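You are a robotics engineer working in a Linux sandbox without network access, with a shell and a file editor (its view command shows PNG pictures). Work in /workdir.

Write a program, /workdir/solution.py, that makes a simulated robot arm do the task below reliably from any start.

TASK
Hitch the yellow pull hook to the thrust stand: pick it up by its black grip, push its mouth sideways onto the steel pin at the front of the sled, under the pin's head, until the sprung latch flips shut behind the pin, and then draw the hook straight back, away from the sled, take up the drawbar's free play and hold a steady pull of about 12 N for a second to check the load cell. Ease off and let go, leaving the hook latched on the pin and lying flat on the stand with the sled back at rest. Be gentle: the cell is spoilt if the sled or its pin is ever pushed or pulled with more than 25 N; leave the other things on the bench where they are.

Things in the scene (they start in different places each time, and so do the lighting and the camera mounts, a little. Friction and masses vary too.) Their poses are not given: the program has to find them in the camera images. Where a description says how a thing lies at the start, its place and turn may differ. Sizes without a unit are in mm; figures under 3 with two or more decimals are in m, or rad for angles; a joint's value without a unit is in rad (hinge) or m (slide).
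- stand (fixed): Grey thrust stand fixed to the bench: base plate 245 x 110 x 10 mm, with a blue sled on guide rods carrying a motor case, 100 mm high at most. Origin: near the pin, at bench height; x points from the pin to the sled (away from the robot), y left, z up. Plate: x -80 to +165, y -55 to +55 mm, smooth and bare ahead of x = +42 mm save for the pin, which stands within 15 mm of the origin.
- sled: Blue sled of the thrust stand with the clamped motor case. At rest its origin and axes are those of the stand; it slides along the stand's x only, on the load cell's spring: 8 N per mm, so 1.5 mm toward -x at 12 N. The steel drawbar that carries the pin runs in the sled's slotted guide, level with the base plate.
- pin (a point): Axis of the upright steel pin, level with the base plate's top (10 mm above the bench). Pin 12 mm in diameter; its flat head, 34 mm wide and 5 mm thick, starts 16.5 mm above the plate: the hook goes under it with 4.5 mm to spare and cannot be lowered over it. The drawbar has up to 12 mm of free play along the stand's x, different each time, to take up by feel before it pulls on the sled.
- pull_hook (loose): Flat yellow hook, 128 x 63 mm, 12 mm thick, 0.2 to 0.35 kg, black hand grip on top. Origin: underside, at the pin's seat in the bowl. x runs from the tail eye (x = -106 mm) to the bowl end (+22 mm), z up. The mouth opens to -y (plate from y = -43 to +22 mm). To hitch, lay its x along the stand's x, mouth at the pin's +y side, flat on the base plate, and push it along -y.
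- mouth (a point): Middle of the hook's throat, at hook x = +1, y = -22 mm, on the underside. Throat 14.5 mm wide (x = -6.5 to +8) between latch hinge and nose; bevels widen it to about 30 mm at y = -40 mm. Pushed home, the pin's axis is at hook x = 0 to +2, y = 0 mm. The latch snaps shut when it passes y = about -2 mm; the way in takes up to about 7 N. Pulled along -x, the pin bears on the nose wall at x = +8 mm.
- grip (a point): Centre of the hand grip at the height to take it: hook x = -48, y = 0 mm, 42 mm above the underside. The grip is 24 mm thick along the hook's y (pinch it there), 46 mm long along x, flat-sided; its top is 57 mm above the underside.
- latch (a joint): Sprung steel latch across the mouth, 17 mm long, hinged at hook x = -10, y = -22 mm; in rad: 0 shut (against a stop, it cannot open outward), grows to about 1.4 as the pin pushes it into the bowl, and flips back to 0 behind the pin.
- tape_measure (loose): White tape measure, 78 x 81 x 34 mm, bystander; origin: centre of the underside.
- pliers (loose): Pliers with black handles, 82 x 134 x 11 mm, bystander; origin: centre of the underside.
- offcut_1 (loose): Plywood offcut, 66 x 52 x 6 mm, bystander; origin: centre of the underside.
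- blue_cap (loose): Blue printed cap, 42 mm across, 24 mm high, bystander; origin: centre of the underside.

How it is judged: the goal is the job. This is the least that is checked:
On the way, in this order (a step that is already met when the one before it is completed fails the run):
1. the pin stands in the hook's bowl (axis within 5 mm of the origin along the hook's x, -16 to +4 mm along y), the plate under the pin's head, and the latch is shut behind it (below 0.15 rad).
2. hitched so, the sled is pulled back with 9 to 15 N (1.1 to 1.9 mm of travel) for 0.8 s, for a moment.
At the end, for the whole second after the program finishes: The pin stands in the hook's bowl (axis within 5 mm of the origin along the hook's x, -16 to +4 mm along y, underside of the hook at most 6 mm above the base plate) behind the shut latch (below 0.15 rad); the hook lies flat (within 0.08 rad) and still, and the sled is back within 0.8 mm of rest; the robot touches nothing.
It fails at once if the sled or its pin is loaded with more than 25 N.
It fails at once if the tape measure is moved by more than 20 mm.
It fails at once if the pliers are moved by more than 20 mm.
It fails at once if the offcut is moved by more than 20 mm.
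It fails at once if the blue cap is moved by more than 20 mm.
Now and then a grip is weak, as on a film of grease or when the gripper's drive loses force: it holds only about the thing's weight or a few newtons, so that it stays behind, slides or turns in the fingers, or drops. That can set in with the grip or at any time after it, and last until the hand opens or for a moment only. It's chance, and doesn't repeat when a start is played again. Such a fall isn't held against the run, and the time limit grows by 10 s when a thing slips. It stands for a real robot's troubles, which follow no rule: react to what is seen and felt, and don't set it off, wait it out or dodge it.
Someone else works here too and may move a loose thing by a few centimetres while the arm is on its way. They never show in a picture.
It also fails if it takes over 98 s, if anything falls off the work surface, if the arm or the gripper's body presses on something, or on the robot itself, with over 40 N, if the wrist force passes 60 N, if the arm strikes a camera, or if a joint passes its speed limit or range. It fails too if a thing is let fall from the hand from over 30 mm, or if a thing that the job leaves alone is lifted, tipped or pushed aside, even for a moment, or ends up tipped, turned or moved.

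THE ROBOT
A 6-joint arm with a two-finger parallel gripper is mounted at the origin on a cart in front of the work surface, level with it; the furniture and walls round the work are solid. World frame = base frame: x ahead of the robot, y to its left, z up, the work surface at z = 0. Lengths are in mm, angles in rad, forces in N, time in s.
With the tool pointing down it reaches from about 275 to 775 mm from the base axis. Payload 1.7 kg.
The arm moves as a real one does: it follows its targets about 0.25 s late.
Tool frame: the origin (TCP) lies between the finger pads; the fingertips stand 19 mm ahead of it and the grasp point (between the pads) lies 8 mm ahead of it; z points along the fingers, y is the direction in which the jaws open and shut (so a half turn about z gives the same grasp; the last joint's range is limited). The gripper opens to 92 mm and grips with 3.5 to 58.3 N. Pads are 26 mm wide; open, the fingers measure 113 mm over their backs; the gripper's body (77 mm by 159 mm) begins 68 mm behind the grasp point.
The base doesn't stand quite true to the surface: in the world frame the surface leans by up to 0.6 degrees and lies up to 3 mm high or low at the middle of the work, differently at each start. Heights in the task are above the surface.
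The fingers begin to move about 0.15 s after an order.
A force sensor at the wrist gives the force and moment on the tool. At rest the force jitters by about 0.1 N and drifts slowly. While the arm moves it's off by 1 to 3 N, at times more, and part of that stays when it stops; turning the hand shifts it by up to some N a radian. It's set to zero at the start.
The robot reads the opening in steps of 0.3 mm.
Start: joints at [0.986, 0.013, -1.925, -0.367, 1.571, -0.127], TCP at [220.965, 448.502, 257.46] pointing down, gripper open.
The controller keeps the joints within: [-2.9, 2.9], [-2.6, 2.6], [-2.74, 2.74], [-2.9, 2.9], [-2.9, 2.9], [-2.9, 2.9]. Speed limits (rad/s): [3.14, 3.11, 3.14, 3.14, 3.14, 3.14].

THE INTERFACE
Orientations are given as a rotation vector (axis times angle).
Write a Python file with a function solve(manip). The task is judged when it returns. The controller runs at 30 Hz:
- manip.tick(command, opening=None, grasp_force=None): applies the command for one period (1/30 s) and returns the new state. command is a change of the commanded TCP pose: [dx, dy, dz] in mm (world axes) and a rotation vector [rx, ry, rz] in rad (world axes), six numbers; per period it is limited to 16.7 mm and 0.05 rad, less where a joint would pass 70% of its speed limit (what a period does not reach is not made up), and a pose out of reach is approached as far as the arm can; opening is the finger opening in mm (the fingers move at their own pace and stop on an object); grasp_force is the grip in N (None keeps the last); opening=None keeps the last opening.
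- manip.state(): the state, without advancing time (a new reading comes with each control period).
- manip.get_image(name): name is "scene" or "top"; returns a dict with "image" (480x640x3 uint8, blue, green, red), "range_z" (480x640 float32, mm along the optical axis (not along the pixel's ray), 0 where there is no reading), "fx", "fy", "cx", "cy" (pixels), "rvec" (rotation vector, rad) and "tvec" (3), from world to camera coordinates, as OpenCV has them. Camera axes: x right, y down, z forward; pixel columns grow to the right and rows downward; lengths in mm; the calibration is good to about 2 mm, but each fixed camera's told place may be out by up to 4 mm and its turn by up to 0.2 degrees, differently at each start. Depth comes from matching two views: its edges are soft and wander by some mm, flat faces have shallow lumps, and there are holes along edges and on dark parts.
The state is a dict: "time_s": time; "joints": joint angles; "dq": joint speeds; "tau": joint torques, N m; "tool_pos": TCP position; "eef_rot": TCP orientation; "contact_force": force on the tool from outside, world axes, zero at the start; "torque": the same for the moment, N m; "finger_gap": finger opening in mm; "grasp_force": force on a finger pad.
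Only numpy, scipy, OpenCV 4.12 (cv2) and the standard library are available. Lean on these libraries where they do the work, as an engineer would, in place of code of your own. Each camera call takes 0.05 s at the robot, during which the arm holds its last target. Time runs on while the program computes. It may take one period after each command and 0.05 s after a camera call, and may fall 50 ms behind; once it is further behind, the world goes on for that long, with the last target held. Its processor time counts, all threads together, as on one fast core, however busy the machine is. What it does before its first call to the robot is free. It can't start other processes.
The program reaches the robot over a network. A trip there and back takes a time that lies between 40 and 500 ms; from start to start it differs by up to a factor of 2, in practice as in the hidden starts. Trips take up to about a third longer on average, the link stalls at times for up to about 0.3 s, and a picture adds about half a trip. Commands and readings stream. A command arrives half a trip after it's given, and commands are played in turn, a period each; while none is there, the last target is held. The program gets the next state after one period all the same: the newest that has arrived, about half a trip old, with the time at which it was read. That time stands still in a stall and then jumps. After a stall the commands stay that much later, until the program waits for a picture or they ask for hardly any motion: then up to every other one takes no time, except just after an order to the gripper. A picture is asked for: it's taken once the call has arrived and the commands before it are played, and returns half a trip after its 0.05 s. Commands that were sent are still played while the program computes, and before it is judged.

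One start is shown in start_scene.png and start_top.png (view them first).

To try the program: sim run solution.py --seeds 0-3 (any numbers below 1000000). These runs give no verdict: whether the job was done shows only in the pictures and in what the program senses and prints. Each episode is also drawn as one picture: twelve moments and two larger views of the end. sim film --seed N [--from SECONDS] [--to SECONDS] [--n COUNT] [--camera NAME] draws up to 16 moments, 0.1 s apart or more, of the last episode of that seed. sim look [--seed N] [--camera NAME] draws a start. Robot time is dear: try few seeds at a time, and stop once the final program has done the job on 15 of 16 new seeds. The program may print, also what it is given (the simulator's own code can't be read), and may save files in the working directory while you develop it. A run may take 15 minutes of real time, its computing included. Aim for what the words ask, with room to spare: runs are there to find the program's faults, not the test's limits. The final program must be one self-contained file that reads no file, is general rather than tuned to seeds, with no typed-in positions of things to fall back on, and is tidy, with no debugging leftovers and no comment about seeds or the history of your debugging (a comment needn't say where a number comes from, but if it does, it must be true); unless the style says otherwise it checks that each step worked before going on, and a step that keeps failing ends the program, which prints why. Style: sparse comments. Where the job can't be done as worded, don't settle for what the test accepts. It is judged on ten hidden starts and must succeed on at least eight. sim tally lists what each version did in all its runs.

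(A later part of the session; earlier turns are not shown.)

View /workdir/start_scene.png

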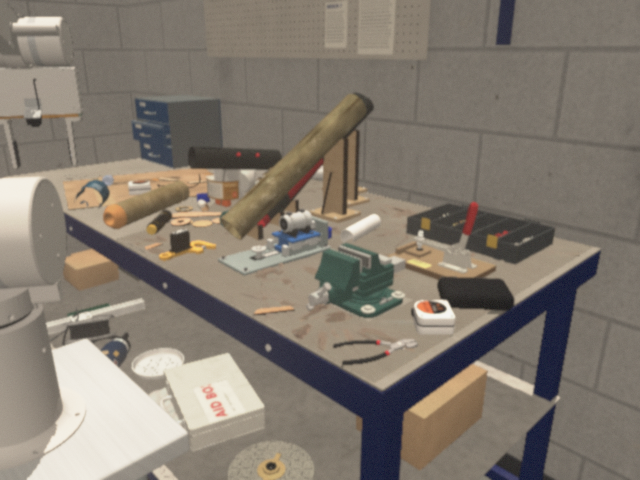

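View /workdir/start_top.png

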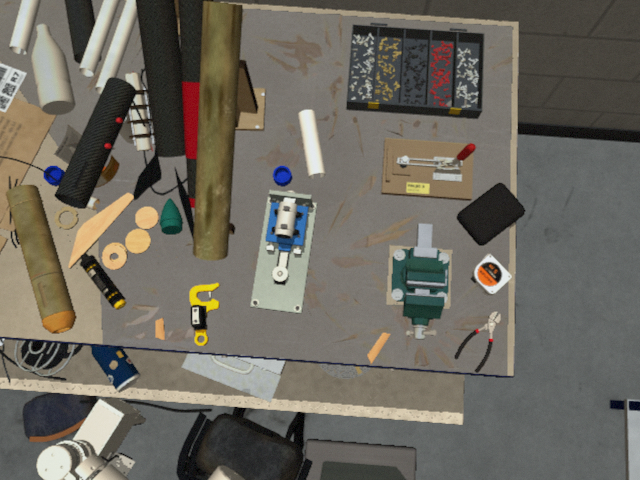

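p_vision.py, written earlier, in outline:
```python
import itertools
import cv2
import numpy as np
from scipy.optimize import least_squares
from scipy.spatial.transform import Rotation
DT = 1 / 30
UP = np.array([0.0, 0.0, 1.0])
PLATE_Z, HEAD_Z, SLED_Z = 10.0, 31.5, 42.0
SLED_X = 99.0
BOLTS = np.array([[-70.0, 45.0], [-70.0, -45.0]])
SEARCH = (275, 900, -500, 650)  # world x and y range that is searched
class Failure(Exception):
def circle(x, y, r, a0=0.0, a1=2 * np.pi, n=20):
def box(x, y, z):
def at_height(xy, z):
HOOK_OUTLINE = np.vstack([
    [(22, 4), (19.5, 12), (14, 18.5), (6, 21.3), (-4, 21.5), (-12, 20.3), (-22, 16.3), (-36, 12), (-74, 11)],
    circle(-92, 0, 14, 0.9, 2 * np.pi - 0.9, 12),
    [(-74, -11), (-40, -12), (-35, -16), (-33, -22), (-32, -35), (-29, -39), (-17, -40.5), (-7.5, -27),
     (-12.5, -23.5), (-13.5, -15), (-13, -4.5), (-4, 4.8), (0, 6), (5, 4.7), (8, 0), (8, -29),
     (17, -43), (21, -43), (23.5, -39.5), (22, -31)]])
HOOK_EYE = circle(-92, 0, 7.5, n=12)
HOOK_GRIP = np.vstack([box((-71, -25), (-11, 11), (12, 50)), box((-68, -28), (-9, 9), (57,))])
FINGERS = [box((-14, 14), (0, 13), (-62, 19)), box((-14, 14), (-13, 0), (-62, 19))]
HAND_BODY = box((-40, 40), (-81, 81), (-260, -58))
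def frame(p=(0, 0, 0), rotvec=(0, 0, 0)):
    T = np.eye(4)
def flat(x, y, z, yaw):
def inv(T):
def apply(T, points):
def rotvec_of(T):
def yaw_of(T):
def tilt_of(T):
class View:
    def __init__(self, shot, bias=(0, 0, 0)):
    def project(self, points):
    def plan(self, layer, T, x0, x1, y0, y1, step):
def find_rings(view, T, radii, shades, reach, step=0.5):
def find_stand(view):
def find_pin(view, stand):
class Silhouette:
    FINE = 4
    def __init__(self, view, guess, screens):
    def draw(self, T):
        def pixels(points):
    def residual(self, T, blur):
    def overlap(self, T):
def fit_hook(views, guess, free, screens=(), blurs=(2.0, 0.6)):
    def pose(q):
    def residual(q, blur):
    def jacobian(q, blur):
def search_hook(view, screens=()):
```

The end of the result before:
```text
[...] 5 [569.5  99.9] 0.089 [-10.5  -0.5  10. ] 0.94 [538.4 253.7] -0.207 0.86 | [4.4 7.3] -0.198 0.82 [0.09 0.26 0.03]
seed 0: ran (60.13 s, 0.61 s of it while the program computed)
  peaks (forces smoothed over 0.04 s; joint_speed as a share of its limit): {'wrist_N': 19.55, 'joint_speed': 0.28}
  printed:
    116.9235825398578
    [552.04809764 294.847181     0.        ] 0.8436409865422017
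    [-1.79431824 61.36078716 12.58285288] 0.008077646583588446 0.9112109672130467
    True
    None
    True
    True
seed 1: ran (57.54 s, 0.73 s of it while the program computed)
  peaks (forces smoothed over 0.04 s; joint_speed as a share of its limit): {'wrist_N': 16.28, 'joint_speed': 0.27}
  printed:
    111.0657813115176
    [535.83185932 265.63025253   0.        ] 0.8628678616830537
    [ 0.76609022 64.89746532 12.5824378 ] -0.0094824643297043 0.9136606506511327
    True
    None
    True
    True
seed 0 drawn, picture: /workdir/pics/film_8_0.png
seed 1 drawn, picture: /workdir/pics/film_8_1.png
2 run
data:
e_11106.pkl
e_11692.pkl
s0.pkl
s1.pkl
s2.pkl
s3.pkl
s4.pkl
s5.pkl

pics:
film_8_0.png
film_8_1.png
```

```bash
cd /workdir; python3 -c "import matplotlib; print('mpl')"; cat > lg.py <<'E'
import pickle,sys
from p_vision import *
log,pics=pickle.load(open(sys.argv[1],'rb'))
yaw=float(sys.argv[2]);R=flat(0,0,0,yaw)[:3,:3]
np.set_printoptions(suppress=True,precision=2,linewidth=200)
last=None
for i,(t,T,s) in enumerate(log):
    if i%(8 if t in('hover','in2','carry','pull','in1','down') else 5)==0 or t!=last:
        print(t,'%.2f'%s['time_s'],T[:3,3]@R,(s['tool_pos']-T[:3,3])@R,s['contact_force']@R,s['torque']@R,'%.1f %.1f'%(s['finger_gap'],s['grasp_force']))
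    last=t
E
python3 lg.py data/e_11692.pkl -0.187
```

View /workdir/pics/film_8_0.png

```text
hover 0.68 [133.83 481.5  256.87] [-0.12  0.21  0.33] [-0.06 -0.07  0.06] [-0.02  0.    0.  ] 91.9 0.0
hover 0.94 [147.16 476.85 250.35] [-13.44   4.88   6.88] [-0.12 -0.66 -0.29] [-0.02 -0.01 -0.01] 86.0 0.0
hover 1.21 [177.9  466.14 235.32] [-34.49  12.94  17.59] [ 0.38  1.15 -0.41] [-0.    0.03 -0.  ] 69.9 0.0
hover 1.48 [220.8  451.2  214.33] [-49.64  18.5   28.04] [0.2  0.58 0.85] [-0.03  0.04  0.01] 69.9 0.0
hover 1.75 [270.59 433.85 189.98] [-59.36  22.5   33.28] [ 0.04  1.13 -0.36] [-0.07  0.06 -0.01] 69.9 0.0
hover 2.02 [322.03 415.92 164.82] [-62.56  24.15  35.08] [ 0.91 -0.25  0.62] [-0.08  0.09 -0.  ] 69.9 0.0
hover 2.28 [369.85 399.26 141.43] [-59.31  23.2   33.7 ] [2.07 1.43 1.16] [-0.08  0.1  -0.01] 69.9 0.0
hover 2.55 [408.8  385.69 122.38] [-51.04  18.32  27.03] [ 1.32 -0.69  0.53] [-0.13  0.12 -0.03] 69.9 0.0
hover 2.82 [433.63 377.04 110.23] [-34.9  12.5  19.3] [ 1.98 -0.35  0.8 ] [-0.12  0.15 -0.04] 69.9 0.0
hover 3.08 [439.82 374.88 107.2 ] [-13.77   4.69   8.53] [ 1.89 -0.09  1.49] [-0.12  0.18 -0.04] 69.9 0.0
hover 3.35 [439.82 374.88 107.2 ] [-1.96  0.81  1.75] [ 1.71 -1.62  1.17] [-0.13  0.2  -0.02] 69.9 0.0
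hover 3.61 [439.82 374.88 107.2 ] [-0.26  0.4   1.08] [ 1.3  -0.85  0.59] [-0.13  0.21 -0.03] 69.9 0.0
down 4.24 [439.82 374.88 107.01] [0.07 0.21 0.7 ] [ 1.45 -0.97  1.14] [-0.14  0.2  -0.04] 69.9 0.0
down 4.47 [439.82 374.58  96.68] [ 0.11  0.53 10.96] [ 1.67 -0.6   0.8 ] [-0.15  0.19 -0.02] 69.9 0.0
down 4.73 [439.83 373.93  74.21] [ 0.39  0.89 26.24] [ 2.3  -1.38  1.7 ] [-0.12  0.19 -0.04] 69.9 0.0
down 5.01 [439.84 373.33  53.44] [ 0.19  0.92 25.94] [ 2.56 -1.41  1.  ] [-0.11  0.21 -0.03] 69.9 0.0
down 5.27 [439.84 373.15  47.2 ] [ 0.08  0.47 11.64] [ 2.59 -1.91  0.96] [-0.13  0.19 -0.05] 69.9 0.0
down 5.54 [439.84 373.15  47.2 ] [0.04 0.19 1.82] [ 1.92 -1.21  0.84] [-0.13  0.2  -0.04] 69.9 0.0
down 5.81 [439.84 373.15  47.2 ] [0.18 0.3  1.07] [ 1.87 -0.71  0.86] [-0.14  0.18 -0.04] 69.9 0.0
close 6.22 [439.84 373.15  47.2 ] [0.1  0.22 0.57] [ 1.81 -1.04  0.86] [-0.12  0.19 -0.03] 69.9 0.0
close 6.33 [439.84 373.15  47.2 ] [0.09 0.21 0.53] [ 1.91 -1.14  0.91] [-0.14  0.18 -0.02] 69.9 0.0
close 6.49 [439.84 373.15  47.2 ] [0.09 0.2  0.51] [ 2.   -0.87  0.72] [-0.13  0.2  -0.05] 62.7 0.0
close 6.65 [439.84 373.15  47.2 ] [0.09 0.2  0.52] [-0.31  0.27  1.92] [-0.21  0.29 -0.3 ] 24.1 41.4
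close 6.83 [439.84 373.15  47.2 ] [0.07 0.26 0.53] [ 2.09 -1.    0.94] [-0.17  0.22 -0.04] 23.9 49.2
close 6.99 [439.84 373.15  47.2 ] [0.07 0.26 0.53] [ 2.18 -0.97  0.93] [-0.18  0.22 -0.02] 23.9 49.2
close 7.16 [439.84 373.15  47.2 ] [0.08 0.25 0.53] [ 1.98 -1.    0.92] [-0.18  0.22 -0.02] 23.9 49.2
close 7.33 [439.84 373.15  47.2 ] [0.08 0.25 0.53] [ 2.07 -0.99  0.97] [-0.17  0.23 -0.04] 23.9 49.2
close 7.49 [439.84 373.15  47.2 ] [0.07 0.26 0.53] [ 1.95 -1.06  0.85] [-0.17  0.22 -0.04] 23.9 49.2
close 7.66 [439.84 373.15  47.2 ] [0.07 0.25 0.53] [ 1.98 -0.91  0.82] [-0.19  0.25 -0.05] 23.9 49.2
lift 8.11 [439.84 373.15  47.35] [0.07 0.25 0.38] [ 2.18 -1.08  0.72] [-0.17  0.23 -0.04] 23.9 49.2
lift 8.21 [439.84 373.15  49.29] [ 0.08  0.25 -1.56] [ 2.   -1.02  1.01] [-0.18  0.24 -0.04] 23.9 49.2
lift 8.37 [439.84 373.15  55.86] [ 0.08  0.25 -8.13] [ 2.03 -1.11  0.73] [-0.18  0.23 -0.06] 23.9 49.2
lift 8.54 [439.84 373.15  63.5 ] [ -0.06   0.16 -14.96] [ 2.01 -0.59 -2.32] [-0.21  0.44 -0.02] 23.9 49.2
lift 8.71 [439.84 373.15  68.64] [  0.06   0.26 -12.35] [ 1.95 -1.69 -0.95] [-0.21  0.41 -0.04] 23.9 49.2
lift 8.88 [439.84 373.15  69.2 ] [ 0.28  0.42 -5.05] [ 1.56 -1.05 -2.3 ] [-0.2   0.4  -0.03] 23.9 49.2
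lift 9.04 [439.84 373.15  69.2 ] [ 0.26  0.39 -0.77] [ 1.46 -1.41 -1.32] [-0.21  0.41 -0.04] 23.9 49.2
lift 9.21 [439.84 373.15  69.2 ] [ 0.07  0.25 -0.04] [ 1.45 -1.48 -1.79] [-0.21  0.41 -0.02] 23.9 49.2
lift 9.38 [439.84 373.15  69.2 ] [0.01 0.21 0.14] [ 1.84 -0.99 -1.54] [-0.2   0.41 -0.04] 23.9 49.2
lift 9.54 [439.84 373.15  69.2 ] [0.03 0.23 0.35] [ 1.79 -1.12 -1.9 ] [-0.21  0.41 -0.04] 23.9 49.2
carry 10.01 [439.89 372.91  69.2 ] [-0.01  0.49  0.48] [ 1.75 -1.35 -1.57] [-0.22  0.41 -0.04] 23.9 49.2
carry 10.18 [441.56 365.29  69.2 ] [-1.68  8.11  0.48] [ 1.86 -1.32 -1.58] [-0.21  0.41 -0.03] 23.9 49.2
carry 10.44 [447.43 338.48  69.2 ] [-6.39 28.43 -0.47] [ 1.1   0.32 -1.83] [-0.17  0.45 -0.02] 23.9 49.2
carry 10.70 [454.18 307.67  69.2 ] [-8.1  37.51  0.1 ] [ 3.3  -1.57 -0.07] [-0.13  0.43 -0.04] 23.9 49.2
carry 10.97 [458.3  288.86  69.2 ] [-5.57 25.99  0.11] [ 2.44 -2.22 -1.45] [-0.11  0.44 -0.05] 23.9 49.2
carry 11.24 [458.51 287.9   69.2 ] [-0.99  6.04  0.77] [ 1.96 -1.66 -1.84] [-0.1   0.43 -0.06] 23.9 49.2
carry 11.50 [458.51 287.9   69.2 ] [0.09 1.19 0.97] [ 2.07 -1.74 -2.43] [-0.05  0.45 -0.04] 23.9 49.2
carry 11.78 [458.51 287.9   69.2 ] [0.11 0.42 0.68] [ 2.46 -1.69 -1.52] [-0.04  0.41 -0.05] 23.9 49.2
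carry 12.43 [458.91 287.9   69.2 ] [-0.31  0.21  0.51] [ 2.27 -1.52 -1.74] [-0.04  0.44 -0.03] 23.9 49.2
touch 12.67 [459.3 287.9  69.1] [-0.67  0.07  0.49] [ 2.2  -1.81 -1.79] [-0.04  0.42 -0.03] 23.9 49.2
touch 12.83 [459.3 287.9  68.6] [-0.63 -0.14  0.83] [ 2.49 -1.52 -1.57] [-0.04  0.43 -0.04] 23.9 49.2
touch 13.00 [459.3 287.9  68.1] [-0.57 -0.21  1.32] [ 2.58 -1.73 -1.81] [-0.05  0.41 -0.04] 23.9 49.2
touch 13.17 [459.3 287.9  67.6] [0.09 0.14 2.4 ] [ 2.2  -1.53 -1.33] [-0.04  0.43 -0.04] 23.9 49.2
touch 13.33 [459.3 287.9  67.1] [0.24 0.23 2.36] [ 1.96 -1.91 -1.63] [-0.06  0.44 -0.06] 23.9 49.2
touch 13.50 [459.3 287.9  66.6] [0.06 0.11 1.6 ] [ 1.7  -1.61 -1.65] [-0.04  0.44 -0.04] 23.9 49.2
touch 13.67 [459.3 287.9  66.1] [0.08 0.13 1.49] [ 2.16 -1.77 -1.69] [-0.05  0.44 -0.06] 23.9 49.2
touch 13.83 [459.3 287.9  65.6] [0.09 0.14 1.49] [ 1.89 -2.   -1.66] [-0.05  0.43 -0.06] 23.9 49.2
touch 13.99 [459.3 287.9  65.1] [0.1  0.14 1.51] [ 1.81 -1.75 -1.15] [-0.04  0.45 -0.04] 23.9 49.2
touch 14.17 [459.3 287.9  64.6] [0.09 0.17 1.49] [ 1.87 -1.38 -1.29] [-0.03  0.44 -0.04] 23.9 49.2
touch 14.33 [459.3 287.9  64.1] [0.09 0.19 1.49] [ 2.   -1.71 -1.46] [-0.05  0.43 -0.05] 23.9 49.2
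touch 14.50 [459.3 287.9  63.6] [0.09 0.19 1.49] [ 2.07 -1.63 -1.41] [-0.05  0.44 -0.04] 23.9 49.2
touch 14.67 [459.3 287.9  63.1] [0.07 0.22 1.48] [ 2.16 -2.02 -1.54] [-0.06  0.44 -0.06] 23.9 49.2
touch 14.83 [459.3 287.9  62.6] [0.07 0.22 1.48] [ 1.87 -1.96 -1.8 ] [-0.05  0.43 -0.05] 23.9 49.2
touch 15.00 [459.3 287.9  62.1] [0.07 0.22 1.48] [ 2.06 -1.96 -1.83] [-0.05  0.44 -0.07] 23.9 49.2
touch 15.17 [459.3 287.9  61.6] [0.07 0.22 1.48] [ 1.73 -1.87 -1.49] [-0.05  0.44 -0.06] 23.9 49.2
touch 15.33 [459.3 287.9  61.1] [0.07 0.23 1.47] [ 2.1  -1.88 -1.67] [-0.05  0.43 -0.04] 23.9 49.2
touch 15.50 [459.3 287.9  60.6] [0.07 0.21 1.48] [ 2.21 -2.21 -1.61] [-0.07  0.44 -0.05] 23.9 49.2
touch 15.67 [459.3 287.9  60.1] [0.08 0.22 1.49] [ 2.52 -1.93 -1.91] [-0.06  0.42 -0.04] 23.9 49.2
touch 15.83 [459.3 287.9  59.6] [0.08 0.22 1.48] [ 2.33 -1.6  -1.64] [-0.05  0.44 -0.06] 23.9 49.2
touch 15.99 [459.3 287.9  59.1] [0.07 0.22 1.5 ] [ 1.96 -1.64 -1.57] [-0.04  0.44 -0.04] 23.9 49.2
touch 16.16 [459.3 287.9  58.6] [0.07 0.23 1.5 ] [ 2.1  -1.48 -1.77] [-0.06  0.44 -0.04] 23.9 49.2
touch 16.32 [459.3 287.9  58.1] [0.07 0.22 1.5 ] [ 1.98 -1.77 -1.42] [-0.04  0.42 -0.04] 23.9 49.2
touch 16.50 [459.3 287.9  57.6] [0.07 0.22 1.48] [ 2.22 -1.56 -1.74] [-0.03  0.42 -0.04] 23.9 49.2
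touch 16.67 [459.3 287.9  57.1] [0.06 0.21 1.53] [ 2.09 -1.52 -1.61] [-0.03  0.43 -0.05] 23.9 49.2
touch 16.83 [459.3 287.9  56.6] [0.08 0.23 1.69] [ 2.11 -1.5  -1.86] [-0.04  0.43 -0.04] 23.9 49.2
touch 17.00 [459.3 287.9  56.1] [0.07 0.22 1.7 ] [ 2.31 -1.97 -1.64] [-0.05  0.43 -0.05] 23.9 49.2
touch 17.16 [459.3 287.9  55.6] [0.07 0.23 1.73] [ 2.07 -1.69 -1.34] [-0.05  0.43 -0.04] 23.9 49.2
touch 17.32 [459.3 287.9  55.1] [0.25 0.32 2.09] [ 1.64 -2.15  0.32] [-0.12  0.39 -0.06] 23.9 49.2
touch 17.50 [459.3 287.9  54.7] [0.5  0.46 2.45] [ 0.82 -2.93  3.79] [-0.24  0.3  -0.12] 23.9 49.2
touch 17.67 [459.3 287.9  54.7] [0.74 0.59 2.43] [-0.26 -3.36  7.25] [-0.37  0.17 -0.16] 23.9 49.2
touch 17.83 [459.3 287.9  54.7] [0.95 0.7  2.41] [-0.72 -2.88  8.62] [-0.38  0.15 -0.16] 23.9 49.2
touch 17.99 [459.3 287.9  54.7] [1.03 0.74 2.41] [-0.5  -2.99  9.14] [-0.38  0.11 -0.17] 23.9 49.2
touch 18.16 [459.3 287.9  54.7] [1.03 0.74 2.41] [-0.8  -2.98  9.39] [-0.37  0.16 -0.15] 23.9 49.2
up 18.30 [459.3  287.9   54.77] [1.04 0.74 2.34] [-0.56 -3.01  9.36] [-0.38  0.17 -0.15] 23.9 49.2
up 18.33 [459.3  287.9   54.84] [1.04 0.74 2.28] [-0.69 -3.09  9.26] [-0.36  0.17 -0.15] 23.9 49.2
up 18.50 [459.3  287.9   55.17] [1.04 0.74 1.95] [-0.89 -3.18  9.42] [-0.37  0.16 -0.16] 23.9 49.2
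up 18.67 [459.3 287.9  55.5] [1.04 0.74 1.62] [-1.01 -3.02  9.34] [-0.36  0.16 -0.17] 23.9 49.2
up 18.83 [459.3  287.9   55.84] [1.04 0.74 1.28] [-0.96 -2.92  9.45] [-0.37  0.18 -0.15] 23.9 49.2
up 19.00 [459.3  287.9   56.17] [1.03 0.74 0.94] [-0.91 -3.25  9.41] [-0.36  0.18 -0.16] 23.9 49.2
up 19.16 [459.3 287.9  56.5] [1.04 0.74 0.61] [-0.89 -2.99  9.37] [-0.37  0.17 -0.17] 23.9 49.2
up 19.33 [459.3  287.9   56.84] [1.04 0.74 0.28] [-1.01 -2.96  9.07] [-0.37  0.16 -0.17] 23.9 49.2
up 19.50 [459.3  287.9   57.17] [ 1.03  0.74 -0.05] [-0.64 -2.94  8.95] [-0.35  0.16 -0.17] 23.9 49.2
up 19.66 [459.3 287.9  57.5] [ 1.03  0.73 -0.36] [ 0.82 -2.22  6.24] [-0.27  0.1  -0.12] 23.9 49.2
up 19.82 [459.3 287.9  57.7] [ 0.99  0.71 -0.53] [ 2.76 -1.68  3.35] [-0.05 -0.06 -0.01] 23.9 49.2
up 20.00 [459.3 287.9  57.7] [ 0.14  0.24 -0.5 ] [ 2.69 -1.35  0.44] [-0.    0.22 -0.03] 23.9 49.2
up 20.16 [459.3 287.9  57.7] [-0.26  0.   -0.49] [ 2.38 -1.47 -1.39] [-0.04  0.4  -0.04] 23.9 49.2
up 20.33 [459.3 287.9  57.7] [-0.21  0.04 -0.14] [ 2.27 -1.63 -1.56] [-0.04  0.43 -0.04] 23.9 49.2
in1 20.78 [459.3  287.57  57.7 ] [-0.08  0.45  0.25] [ 2.43 -1.81 -1.75] [-0.05  0.42 -0.04] 23.9 49.2
in1 20.82 [459.3  287.24  57.7 ] [-0.08  0.78  0.26] [ 2.48 -1.95 -1.62] [-0.04  0.42 -0.05] 23.9 49.2
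in1 21.08 [459.3  284.57  57.7 ] [0.21 2.96 0.28] [ 2.59 -2.02 -1.59] [-0.04  0.42 -0.04] 23.9 49.2
in1 21.35 [459.3 281.9  57.7] [0.06 3.39 0.25] [ 2.09 -1.75 -1.31] [-0.03  0.43 -0.03] 23.9 49.2
in1 21.62 [459.3  279.24  57.7 ] [0.08 3.44 0.43] [ 2.36 -1.64 -1.91] [-0.07  0.43 -0.03] 23.9 49.2
in1 21.88 [459.3  276.57  57.7 ] [0.08 3.56 0.48] [ 2.28 -1.73 -1.16] [-0.04  0.41 -0.05] 23.9 49.2
in1 22.15 [459.31 273.9   57.7 ] [0.08 3.57 0.49] [ 2.   -1.57 -1.96] [-0.06  0.44 -0.06] 23.9 49.2
in1 22.43 [459.31 271.24  57.7 ] [0.08 3.48 0.49] [ 2.42 -1.28 -1.48] [-0.04  0.41 -0.04] 23.9 49.2
in1 22.69 [459.31 268.57  57.7 ] [0.08 3.49 0.5 ] [ 2.15 -1.89 -1.58] [-0.04  0.44 -0.04] 23.9 49.2
in1 22.95 [459.31 265.9   57.7 ] [0.08 3.58 0.5 ] [ 1.93 -1.46 -1.58] [-0.03  0.42 -0.04] 23.9 49.2
in1 23.23 [459.31 263.24  57.7 ] [0.09 3.48 0.5 ] [ 1.5  -1.38 -1.53] [-0.03  0.43 -0.03] 23.9 49.2
in1 23.49 [459.31 260.57  57.7 ] [0.08 3.48 0.5 ] [ 2.2  -1.04 -1.5 ] [-0.03  0.43 -0.04] 23.9 49.2
in1 23.76 [459.31 257.9   57.7 ] [0.09 3.5  0.53] [ 2.17 -1.72 -1.54] [-0.04  0.42 -0.04] 23.9 49.2
in1 24.02 [459.31 256.57  57.7 ] [0.1  2.17 0.56] [ 2.06 -1.37 -2.13] [-0.06  0.42 -0.04] 23.9 49.2
in1 24.28 [459.31 256.57  57.7 ] [-0.03  1.05  0.62] [ 2.69  0.96 -2.19] [0.47 0.49 0.28] 23.9 49.1
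in2 24.81 [459.31 256.49  57.7 ] [0.02 0.54 0.58] [ 1.16  1.12 -1.55] [0.53 0.57 0.3 ] 23.9 49.1
in2 24.93 [459.31 256.15  57.7 ] [0.03 0.83 0.59] [ 1.24  1.28 -1.54] [0.55 0.59 0.29] 23.9 49.1
in2 25.21 [459.31 255.49  57.7 ] [0.06 1.09 0.58] [ 1.42  1.38 -1.59] [0.57 0.62 0.32] 23.9 49.1
in2 25.47 [459.31 254.82  57.7 ] [0.1  1.07 0.6 ] [ 1.56  1.63 -2.06] [0.61 0.65 0.35] 23.9 49.1
in2 25.74 [459.31 254.15  57.7 ] [0.12 0.97 0.6 ] [ 1.49  2.01 -1.91] [0.69 0.68 0.39] 23.9 49.1
in2 26.01 [459.31 253.49  57.7 ] [0.15 1.04 0.68] [ 1.37  1.89 -1.86] [0.74 0.68 0.42] 23.9 49.1
in2 26.27 [459.31 252.82  57.7 ] [0.15 1.1  0.72] [ 1.22  2.03 -2.01] [0.81 0.66 0.44] 23.9 49.1
in2 26.53 [459.31 252.15  57.7 ] [0.17 1.16 0.76] [ 1.43  2.48 -1.9 ] [0.83 0.64 0.48] 23.9 49.1
in2 26.81 [459.31 251.49  57.7 ] [0.2  1.06 0.78] [ 1.35  1.97 -1.6 ] [0.8  0.57 0.49] 23.9 49.1
in2 26.92 [459.31 250.82  57.7 ] [0.2  1.47 0.77] [ 1.46  2.26 -1.72] [0.8  0.57 0.48] 23.9 49.1
in2 27.34 [459.31 250.15  57.7 ] [0.17 1.36 0.77] [ 1.79  3.01 -1.67] [0.89 0.56 0.52] 23.9 49.1
in2 27.61 [459.31 249.49  57.7 ] [0.15 1.21 0.78] [ 1.44  3.2  -1.43] [0.95 0.57 0.55] 23.9 49.1
in2 27.88 [459.31 248.82  57.7 ] [0.16 1.18 0.79] [ 1.17  3.19 -1.57] [0.98 0.59 0.58] 23.9 49.1
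in2 28.14 [459.31 248.15  57.7 ] [0.15 1.21 0.81] [ 1.34  3.62 -1.81] [0.99 0.6  0.59] 23.9 49.1
in2 28.41 [459.31 247.49  57.7 ] [0.15 1.24 0.84] [ 1.4   3.41 -1.45] [1.01 0.6  0.6 ] 23.9 49.1
in2 28.68 [459.31 246.82  57.7 ] [0.16 1.24 0.87] [ 1.69  3.63 -1.46] [1.01 0.59 0.62] 23.9 49.1
in2 28.93 [459.31 246.15  57.7 ] [0.17 1.26 0.89] [ 1.52  3.65 -1.62] [1.   0.58 0.59] 23.9 49.1
in2 29.21 [459.31 245.49  57.7 ] [0.18 1.22 0.91] [ 1.49  3.11 -1.67] [0.96 0.59 0.58] 23.9 49.1
in2 29.47 [459.31 244.82  57.7 ] [0.2  1.21 0.93] [ 1.46  3.31 -1.49] [0.95 0.59 0.57] 23.9 49.1
in2 29.73 [459.31 244.15  57.7 ] [0.23 1.15 0.96] [ 1.46  3.13 -1.81] [0.93 0.6  0.56] 23.9 49.1
in2 30.01 [459.31 243.49  57.7 ] [0.25 1.06 0.8 ] [ 1.52  3.04 -0.84] [0.86 0.49 0.53] 23.9 49.1
in2 30.15 [459.31 242.82  57.7 ] [0.2  1.35 0.65] [ 1.68  2.77 -0.84] [0.87 0.42 0.54] 23.9 49.1
in2 30.54 [459.31 242.15  57.7 ] [0.11 1.21 0.51] [ 2.62  2.87 -1.32] [0.89 0.4  0.55] 23.9 49.1
in2 30.81 [459.31 241.49  57.7 ] [0.09 1.04 0.48] [ 2.31  2.74 -1.1 ] [0.83 0.37 0.5 ] 23.9 49.1
in2 31.07 [459.31 240.82  57.7 ] [0.09 1.03 0.47] [ 2.52  2.36 -1.24] [0.79 0.38 0.5 ] 23.9 49.1
in2 31.34 [459.31 240.15  57.7 ] [0.08 1.01 0.47] [ 2.46  2.15 -1.34] [0.75 0.39 0.47] 23.9 49.1
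in2 31.60 [459.31 239.49  57.7 ] [0.08 1.03 0.48] [ 2.46  1.85 -1.52] [0.71 0.4  0.46] 23.9 49.1
in2 31.88 [459.31 238.82  57.7 ] [0.08 1.01 0.48] [ 2.41  1.87 -1.31] [0.69 0.41 0.4 ] 23.9 49.1
in2 32.14 [459.31 238.15  57.7 ] [0.08 1.   0.47] [ 2.32  1.61 -1.26] [0.64 0.4  0.39] 23.9 49.1
in2 32.41 [459.31 237.49  57.7 ] [0.08 1.   0.47] [ 2.13  1.82 -1.3 ] [0.6  0.41 0.37] 23.9 49.1
in2 32.67 [459.31 236.82  57.7 ] [0.07 1.02 0.48] [ 2.26  1.   -1.49] [0.56 0.42 0.34] 23.9 49.1
in2 32.94 [459.31 236.15  57.7 ] [0.08 0.99 0.48] [ 1.62  0.77 -1.38] [0.49 0.45 0.31] 23.9 49.1
in2 33.20 [459.31 235.49  57.7 ] [0.08 1.   0.46] [ 1.99  0.61 -1.2 ] [0.43 0.46 0.27] 23.9 49.1
in2 33.48 [459.31 234.82  57.7 ] [0.08 0.97 0.46] [ 2.05  0.44 -1.38] [0.34 0.47 0.2 ] 23.9 49.1
in2 33.74 [459.31 234.15  57.7 ] [0.08 0.96 0.46] [ 1.85 -0.17 -1.95] [0.28 0.48 0.17] 23.9 49.1
in2 34.01 [459.31 233.49  57.7 ] [0.08 0.96 0.46] [ 2.01 -0.73 -1.32] [0.2  0.48 0.12] 23.9 49.1
in2 34.27 [459.31 232.82  57.7 ] [0.08 0.98 0.47] [ 1.97 -0.94 -1.44] [0.11 0.49 0.06] 23.9 49.1
in2 34.54 [459.31 232.15  57.7 ] [0.1  0.92 0.47] [ 1.64 -1.17 -0.94] [0.02 0.51 0.01] 23.9 49.2
in2 34.81 [459.32 231.49  57.7 ] [0.1  0.91 0.46] [ 2.   -1.85 -1.27] [-0.1   0.51 -0.09] 23.9 49.2
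in2 35.07 [459.32 230.82  57.7 ] [0.12 0.74 0.42] [ 1.62 -3.69 -1.45] [-0.45  0.54 -0.3 ] 23.9 49.2
in2 35.33 [459.32 230.15  57.7 ] [0.12 1.39 0.63] [ 1.98 -1.75 -1.64] [-0.03  0.43 -0.04] 23.9 49.2
in2 35.61 [459.32 229.49  57.7 ] [0.11 1.1  0.57] [ 2.12 -2.14 -1.76] [-0.05  0.44 -0.05] 23.9 49.2
in2 35.88 [459.32 228.82  57.7 ] [0.12 1.09 0.61] [ 1.84 -2.14 -1.79] [-0.04  0.44 -0.06] 23.9 49.2
in2 36.14 [459.32 228.15  57.7 ] [0.02 1.04 0.35] [ 2.1  -1.74 -1.41] [-0.05  0.42 -0.05] 23.9 49.2
in2 36.41 [459.32 227.49  57.7 ] [0.04 1.05 0.41] [ 1.97 -1.51 -1.87] [-0.04  0.43 -0.04] 23.9 49.2
in2 36.67 [459.32 226.82  57.7 ] [0.06 1.08 0.45] [ 1.99 -1.68 -1.71] [-0.04  0.43 -0.04] 23.9 49.2
in2 36.93 [459.32 226.15  57.7 ] [0.   1.41 0.52] [ 2.26  0.55 -2.19] [0.32 0.44 0.19] 23.9 49.1
in2 37.21 [459.32 225.49  57.7 ] [-0.08  1.79  0.58] [ 2.86  3.05 -2.75] [0.95 0.5  0.6 ] 23.9 49.1
in2 37.48 [459.32 224.82  57.7 ] [-0.16  2.25  0.66] [ 3.33  4.98 -3.21] [1.33 0.47 0.84] 23.9 49.1
in2 37.74 [459.32 224.15  57.7 ] [-0.28  2.74  0.69] [ 2.96  6.39 -3.41] [1.64 0.54 1.04] 23.9 49.1
in2 38.01 [459.32 223.49  57.7 ] [-0.43  3.22  0.72] [ 3.15  8.33 -4.06] [1.97 0.6  1.27] 23.9 49.1
in2 38.27 [459.32 222.82  57.7 ] [-0.51  3.61  0.72] [ 3.22  9.24 -3.71] [2.21 0.56 1.4 ] 23.9 49.4
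in2 38.54 [459.32 222.15  57.7 ] [-0.59  4.02  0.76] [ 3.51 10.9  -4.06] [2.52 0.56 1.61] 23.9 49.6
in2 38.81 [459.32 222.07  57.7 ] [-0.73  3.95  0.78] [ 3.23 12.65 -4.61] [2.83 0.61 1.81] 23.9 49.6
in2 39.08 [459.32 222.07  57.7 ] [-0.75  3.84  0.82] [ 3.49 13.02 -4.58] [2.87 0.61 1.84] 23.9 49.7
in2 39.33 [459.32 222.07  57.7 ] [-0.76  3.83  0.82] [ 3.24 13.22 -4.45] [2.89 0.61 1.85] 23.9 49.7
back 39.81 [459.32 222.14  57.7 ] [-0.76  3.76  0.83] [ 3.41 13.08 -4.64] [2.9  0.63 1.84] 23.9 49.7
back 39.85 [459.32 222.2   57.7 ] [-0.76  3.69  0.82] [ 3.4  13.09 -4.52] [2.89 0.61 1.84] 23.9 49.7
back 40.02 [459.32 222.54  57.7 ] [-0.76  3.36  0.82] [ 3.34 13.03 -4.56] [2.91 0.62 1.85] 23.9 49.7
back 40.18 [459.32 222.87  57.7 ] [-0.76  3.03  0.82] [ 3.5  13.34 -4.8 ] [2.89 0.63 1.85] 23.9 49.7
back 40.34 [459.32 223.2   57.7 ] [-0.76  2.7   0.83] [ 3.27 12.99 -4.56] [2.91 0.61 1.85] 23.9 49.7
back 40.52 [459.32 223.54  57.7 ] [-0.76  2.37  0.82] [ 3.39 13.17 -4.56] [2.91 0.62 1.84] 23.9 49.7
back 40.68 [459.32 223.87  57.7 ] [-0.76  2.03  0.82] [ 3.43 12.91 -4.46] [2.91 0.62 1.86] 23.9 49.7
back 40.85 [459.32 224.2   57.7 ] [-0.76  1.7   0.83] [ 3.2  13.41 -4.71] [2.91 0.63 1.87] 23.9 49.7
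back 41.02 [459.32 224.54  57.7 ] [-0.76  1.37  0.82] [ 3.29 13.54 -4.45] [2.98 0.62 1.91] 23.9 49.7
back 41.18 [459.32 224.87  57.7 ] [-0.76  1.05  0.83] [ 3.27 13.87 -4.72] [3.04 0.64 1.94] 23.9 49.8
back 41.34 [459.32 225.07  57.7 ] [-0.77  0.85  0.8 ] [ 3.27 14.32 -4.15] [3.11 0.56 2.  ] 23.9 49.8
back 41.51 [459.32 225.07  57.7 ] [-0.66  0.89  0.79] [ 2.31 13.85 -3.59] [3.01 0.67 1.94] 23.9 49.8
back 41.68 [459.32 225.07  57.7 ] [-0.61  0.9   0.78] [ 1.75 13.79 -3.13] [2.99 0.69 1.91] 23.9 49.8
back 41.84 [459.32 225.07  57.7 ] [-0.6   0.91  0.78] [ 1.8  13.62 -3.15] [2.96 0.69 1.89] 23.9 49.7
back 42.02 [459.32 225.07  57.7 ] [-0.6   0.91  0.78] [ 2.06 13.7  -3.32] [2.95 0.67 1.91] 23.9 49.7
back 42.18 [459.32 225.07  57.7 ] [-0.6   0.91  0.78] [ 1.89 13.44 -3.  ] [2.97 0.67 1.9 ] 23.9 49.7
pull 42.70 [459.27 225.07  57.7 ] [-0.55  0.91  0.78] [ 2.   13.53 -3.02] [2.96 0.68 1.9 ] 23.9 49.7
pull 42.80 [459.12 225.07  57.7 ] [-0.4   0.91  0.78] [ 1.98 13.5  -3.07] [2.97 0.68 1.89] 23.9 49.7
pull 43.07 [458.72 225.07  57.7 ] [0.01 0.91 0.78] [ 1.86 13.56 -3.17] [2.97 0.67 1.91] 23.9 49.7
pull 43.33 [458.32 225.07  57.7 ] [0.35 0.97 0.78] [ 2.28 12.78 -3.73] [2.81 0.68 1.81] 23.9 49.7
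pull 43.59 [457.92 225.07  57.7 ] [0.72 1.   0.79] [ 2.22 12.67 -3.96] [2.75 0.69 1.75] 23.9 49.7
pull 43.87 [457.52 225.07  57.7 ] [1.1  1.04 0.8 ] [ 2.48 11.93 -3.87] [2.66 0.68 1.74] 23.9 49.7
pull 44.13 [457.12 225.07  57.7 ] [1.28 1.04 0.71] [ 3.23 12.09 -2.32] [2.72 0.34 1.73] 23.9 49.7
pull 44.40 [456.72 225.07  57.7 ] [1.32 1.05 0.71] [ 3.05 12.18 -2.56] [2.71 0.34 1.73] 23.9 49.7
pull 44.66 [456.32 225.07  57.7 ] [1.34 1.04 0.7 ] [ 3.43 12.22 -2.33] [2.72 0.34 1.76] 23.9 49.7
pull 44.92 [455.92 225.07  57.7 ] [1.36 1.05 0.7 ] [ 3.16 12.23 -2.11] [2.74 0.3  1.73] 23.9 49.7
pull 45.20 [455.52 225.07  57.7 ] [1.35 1.05 0.68] [ 3.32 11.71 -2.01] [2.73 0.28 1.74] 23.9 49.7
pull 45.47 [455.12 225.07  57.7 ] [1.37 1.05 0.67] [ 3.04 11.74 -1.99] [2.72 0.26 1.73] 23.9 49.7
pull 45.73 [454.72 225.07  57.7 ] [1.35 1.04 0.66] [ 3.01 12.09 -1.36] [2.73 0.22 1.73] 23.9 49.7
pull 46.00 [454.32 225.07  57.7 ] [1.35 1.06 0.64] [ 3.07 12.11 -1.49] [2.76 0.21 1.75] 23.9 49.7
pull 46.26 [453.92 225.07  57.7 ] [1.37 1.06 0.64] [ 3.2  11.94 -1.08] [2.74 0.18 1.74] 23.9 49.7
pull 46.52 [453.52 225.07  57.7 ] [1.38 1.06 0.63] [ 3.14 12.18 -1.33] [2.73 0.18 1.74] 23.9 49.7
pull 46.79 [453.12 225.07  57.7 ] [1.39 1.07 0.62] [ 3.14 12.27 -0.69] [2.73 0.14 1.75] 23.9 49.7
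pull 47.07 [452.72 225.07  57.7 ] [1.39 1.06 0.6 ] [ 3.01 12.1  -0.72] [2.74 0.13 1.76] 23.9 49.7
pull 47.33 [452.32 225.07  57.7 ] [1.41 1.07 0.6 ] [ 2.99 12.48 -0.51] [2.76 0.1  1.76] 23.9 49.7
pull 47.60 [451.92 225.07  57.7 ] [1.41 1.06 0.59] [ 3.17 12.21 -0.37] [2.77 0.1  1.74] 23.9 49.7
pull 47.86 [451.52 225.07  57.7 ] [1.44 1.07 0.59] [ 3.39 12.34 -0.14] [2.76 0.07 1.74] 23.9 49.8
pull 48.13 [451.12 225.07  57.7 ] [1.51 1.07 0.59] [ 4.64 12.18 -0.8 ] [ 2.83 -0.12  1.76] 23.9 49.8
pull 48.40 [450.72 225.07  57.7 ] [1.65 1.06 0.61] [ 6.39 12.99 -2.01] [ 2.88 -0.32  1.82] 23.9 49.8
pull 48.67 [450.32 225.07  57.7 ] [1.76 1.05 0.61] [ 7.46 13.17 -2.48] [ 2.93 -0.47  1.87] 23.9 49.8
pull 48.93 [449.92 225.07  57.7 ] [1.93 0.98 0.64] [ 9.77 13.18 -3.26] [ 2.99 -0.71  1.9 ] 23.9 49.9
pull 49.20 [449.62 225.07  57.7 ] [1.95 0.98 0.66] [10.26 13.61 -4.1 ] [ 3.01 -0.86  1.91] 23.9 49.9
pull 49.46 [449.62 225.07  57.7 ] [1.76 0.97 0.67] [11.91 13.85 -5.11] [ 3.05 -1.01  1.94] 23.9 49.9
pull 49.73 [449.62 225.07  57.7 ] [1.72 0.97 0.67] [12.13 13.91 -5.26] [ 3.08 -1.04  1.95] 23.9 49.9
pull 49.99 [449.62 225.07  57.7 ] [1.71 0.97 0.66] [12.21 13.95 -5.34] [ 3.07 -1.05  1.95] 23.9 49.9
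pull 50.26 [449.62 225.07  57.7 ] [1.71 0.97 0.67] [12.13 14.04 -5.15] [ 3.07 -1.05  1.95] 23.9 49.9
pull 50.53 [449.62 225.07  57.7 ] [1.71 0.97 0.67] [12.11 13.97 -5.46] [ 3.06 -1.05  1.95] 23.9 49.9
pull 50.73 [449.62 225.07  57.7 ] [1.71 0.97 0.67] [11.95 13.88 -5.24] [ 3.08 -1.04  1.94] 23.9 49.9
pull 51.06 [449.62 225.07  57.7 ] [1.72 0.97 0.68] [12.19 13.8  -5.43] [ 3.07 -1.05  1.94] 23.9 49.9
ease 51.54 [449.68 225.07  57.7 ] [1.65 0.96 0.67] [12.08 13.96 -5.29] [ 3.07 -1.04  1.95] 23.9 49.9
ease 51.61 [449.82 225.07  57.7 ] [1.52 0.97 0.67] [12.28 13.83 -5.16] [ 3.08 -1.05  1.96] 23.9 49.9
ease 51.77 [450.15 225.07  57.7 ] [1.18 0.97 0.67] [12.32 13.74 -5.49] [ 3.07 -1.05  1.96] 23.9 49.9
ease 51.93 [450.48 225.07  57.7 ] [0.85 0.97 0.66] [12.19 13.87 -5.35] [ 3.08 -1.05  1.97] 23.9 49.9
ease 52.11 [450.82 225.07  57.7 ] [0.51 0.97 0.67] [12.1  14.08 -5.29] [ 3.07 -1.03  1.95] 23.9 49.9
ease 52.27 [451.15 225.07  57.7 ] [0.18 0.96 0.67] [12.1  13.83 -5.35] [ 3.07 -1.04  1.95] 23.9 49.9
ease 52.43 [451.48 225.07  57.7 ] [-0.15  0.97  0.67] [12.1  14.02 -5.35] [ 3.07 -1.05  1.95] 23.9 49.9
ease 52.60 [451.82 225.07  57.7 ] [-0.42  0.99  0.7 ] [11.68 13.18 -5.91] [ 2.93 -0.88  1.87] 23.9 49.9
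ease 52.77 [452.15 225.07  57.7 ] [-0.6   1.03  0.7 ] [10.67 12.25 -5.29] [ 2.71 -0.73  1.73] 23.9 49.9
ease 52.94 [452.48 225.07  57.7 ] [-0.75  1.06  0.69] [ 9.22 11.26 -4.3 ] [ 2.58 -0.58  1.65] 23.9 49.9
ease 53.11 [452.82 225.07  57.7 ] [-0.9   1.09  0.68] [ 7.67 10.79 -3.19] [ 2.45 -0.43  1.55] 23.9 49.9
ease 53.27 [453.15 225.07  57.7 ] [-1.06  1.13  0.66] [ 6.68  9.81 -2.19] [ 2.33 -0.29  1.47] 23.9 49.9
ease 53.44 [453.48 225.07  57.7 ] [-1.21  1.17  0.66] [ 5.33  9.49 -1.63] [ 2.16 -0.13  1.39] 23.9 49.9
ease 53.61 [453.62 225.07  57.7 ] [-1.16  1.2   0.65] [ 3.92  8.62 -0.69] [2.04 0.   1.29] 23.9 49.8
ease 53.77 [453.62 225.07  57.7 ] [-1.01  1.24  0.63] [ 2.74  7.99 -0.1 ] [1.9  0.13 1.22] 23.9 49.8
ease 53.93 [453.62 225.07  57.7 ] [-0.95  1.25  0.62] [2.48 7.48 0.17] [1.86 0.16 1.19] 23.9 49.8
ease 54.11 [453.62 225.07  57.7 ] [-0.94  1.26  0.61] [2.5  7.51 0.21] [1.84 0.16 1.17] 23.9 49.8
ease 54.27 [453.62 225.07  57.7 ] [-0.93  1.26  0.62] [2.48 7.4  0.26] [1.84 0.16 1.17] 23.9 49.8
ease 54.44 [453.62 225.07  57.7 ] [-0.93  1.26  0.61] [2.65 7.56 0.4 ] [1.85 0.16 1.17] 23.9 49.8
set 54.53 [453.62 225.07  57.64] [-0.93  1.25  0.68] [2.33 7.64 0.3 ] [1.84 0.16 1.18] 23.9 49.8
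set 54.60 [453.62 225.07  57.5 ] [-0.93  1.25  0.82] [2.38 7.52 0.32] [1.84 0.17 1.18] 23.9 49.8
set 54.77 [453.62 225.07  57.17] [-0.92  1.26  1.16] [2.43 7.65 0.37] [1.82 0.17 1.18] 23.9 49.8
set 54.94 [453.62 225.07  56.84] [-0.89  1.26  1.51] [ 2.17  7.22 -0.27] [1.81 0.3  1.16] 23.9 49.8
set 55.10 [453.62 225.07  56.5 ] [-0.84  1.27  1.86] [ 1.75  6.97 -1.01] [1.75 0.41 1.12] 23.9 49.8
set 55.27 [453.62 225.07  56.17] [-0.75  1.29  1.91] [1.6  7.17 0.67] [1.8  0.25 1.11] 23.9 49.8
set 55.44 [453.62 225.07  55.84] [-0.75  1.28  1.7 ] [2.19 7.72 0.72] [1.86 0.15 1.18] 23.9 49.8
set 55.61 [453.62 225.07  55.5 ] [-0.77  1.29  1.54] [2.24 8.14 0.46] [1.92 0.14 1.2 ] 23.9 49.8
set 55.77 [453.62 225.07  55.17] [-0.7   1.3   1.76] [1.16 7.14 2.31] [1.77 0.22 1.13] 23.9 49.8
open 55.84 [453.62 225.07  55.1 ] [-0.66  1.31  1.82] [1.   7.15 3.5 ] [1.74 0.26 1.12] 23.9 49.8
open 55.94 [453.62 225.07  55.1 ] [-0.57  1.31  1.81] [0.51 6.87 4.07] [1.7  0.25 1.1 ] 23.9 49.8
open 56.11 [453.62 225.07  55.1 ] [-0.05 -0.31  1.63] [ 2.11 -2.01  0.04] [-0.05  0.25 -0.07] 31.1 0.0
open 56.27 [453.62 225.07  55.1 ] [-0.25 -0.57  0.87] [ 2.29 -2.16  0.39] [-0.07  0.21 -0.05] 57.9 0.0
open 56.43 [453.62 225.07  55.1 ] [ 0.08 -0.4   0.75] [ 2.32 -2.14  0.82] [-0.06  0.21 -0.05] 60.0 0.0
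open 56.61 [453.62 225.07  55.1 ] [ 0.21 -0.24  0.65] [ 2.43 -1.87  0.94] [-0.05  0.2  -0.04] 60.0 0.0
open 56.77 [453.62 225.07  55.1 ] [ 0.22 -0.18  0.56] [ 2.37 -2.03  1.08] [-0.06  0.18 -0.06] 60.0 0.0
open 56.93 [453.62 225.07  58.99] [ 0.24 -0.16 -3.35] [ 2.11 -1.9   0.82] [-0.06  0.19 -0.06] 60.0 0.0
open 57.10 [453.62 225.07  72.38] [  0.07  -0.21 -17.21] [ 2.08 -1.78  0.95] [-0.05  0.18 -0.06] 60.0 0.0
open 57.27 [453.62 225.07  91.11] [  0.26  -0.12 -31.97] [ 2.48 -2.39  0.41] [-0.04  0.22 -0.04] 60.0 0.0
open 57.43 [453.62 225.07 110.72] [  0.46  -0.04 -37.2 ] [ 2.83 -1.63  1.07] [-0.06  0.19 -0.05] 60.0 0.0
open 57.60 [453.62 225.07 126.78] [  0.77   0.09 -35.4 ] [ 1.91 -1.63  0.73] [-0.06  0.23 -0.06] 60.0 0.0
open 57.77 [453.62 225.07 134.84] [  0.99   0.19 -23.66] [ 1.87 -1.63  1.6 ] [-0.07  0.2  -0.05] 60.0 0.0
open 57.93 [453.62 225.07 135.1 ] [ 1.11  0.23 -9.16] [ 2.56 -1.23  1.12] [-0.04  0.21 -0.04] 60.0 0.0
open 58.11 [453.62 225.07 135.1 ] [ 0.82  0.11 -1.4 ] [ 2.37 -1.77  1.38] [-0.04  0.21 -0.05] 60.0 0.0
open 58.27 [453.62 225.07 135.1 ] [ 0.28 -0.12 -0.65] [ 1.9  -1.71  1.3 ] [-0.06  0.2  -0.05] 60.0 0.0
Traceback (most recent call last):
  File "<string>", line 1, in <module>
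    import matplotlib; print('mpl')
    ^^^^^^^^^^^^^^^^^
ModuleNotFoundError: No module named 'matplotlib'
```

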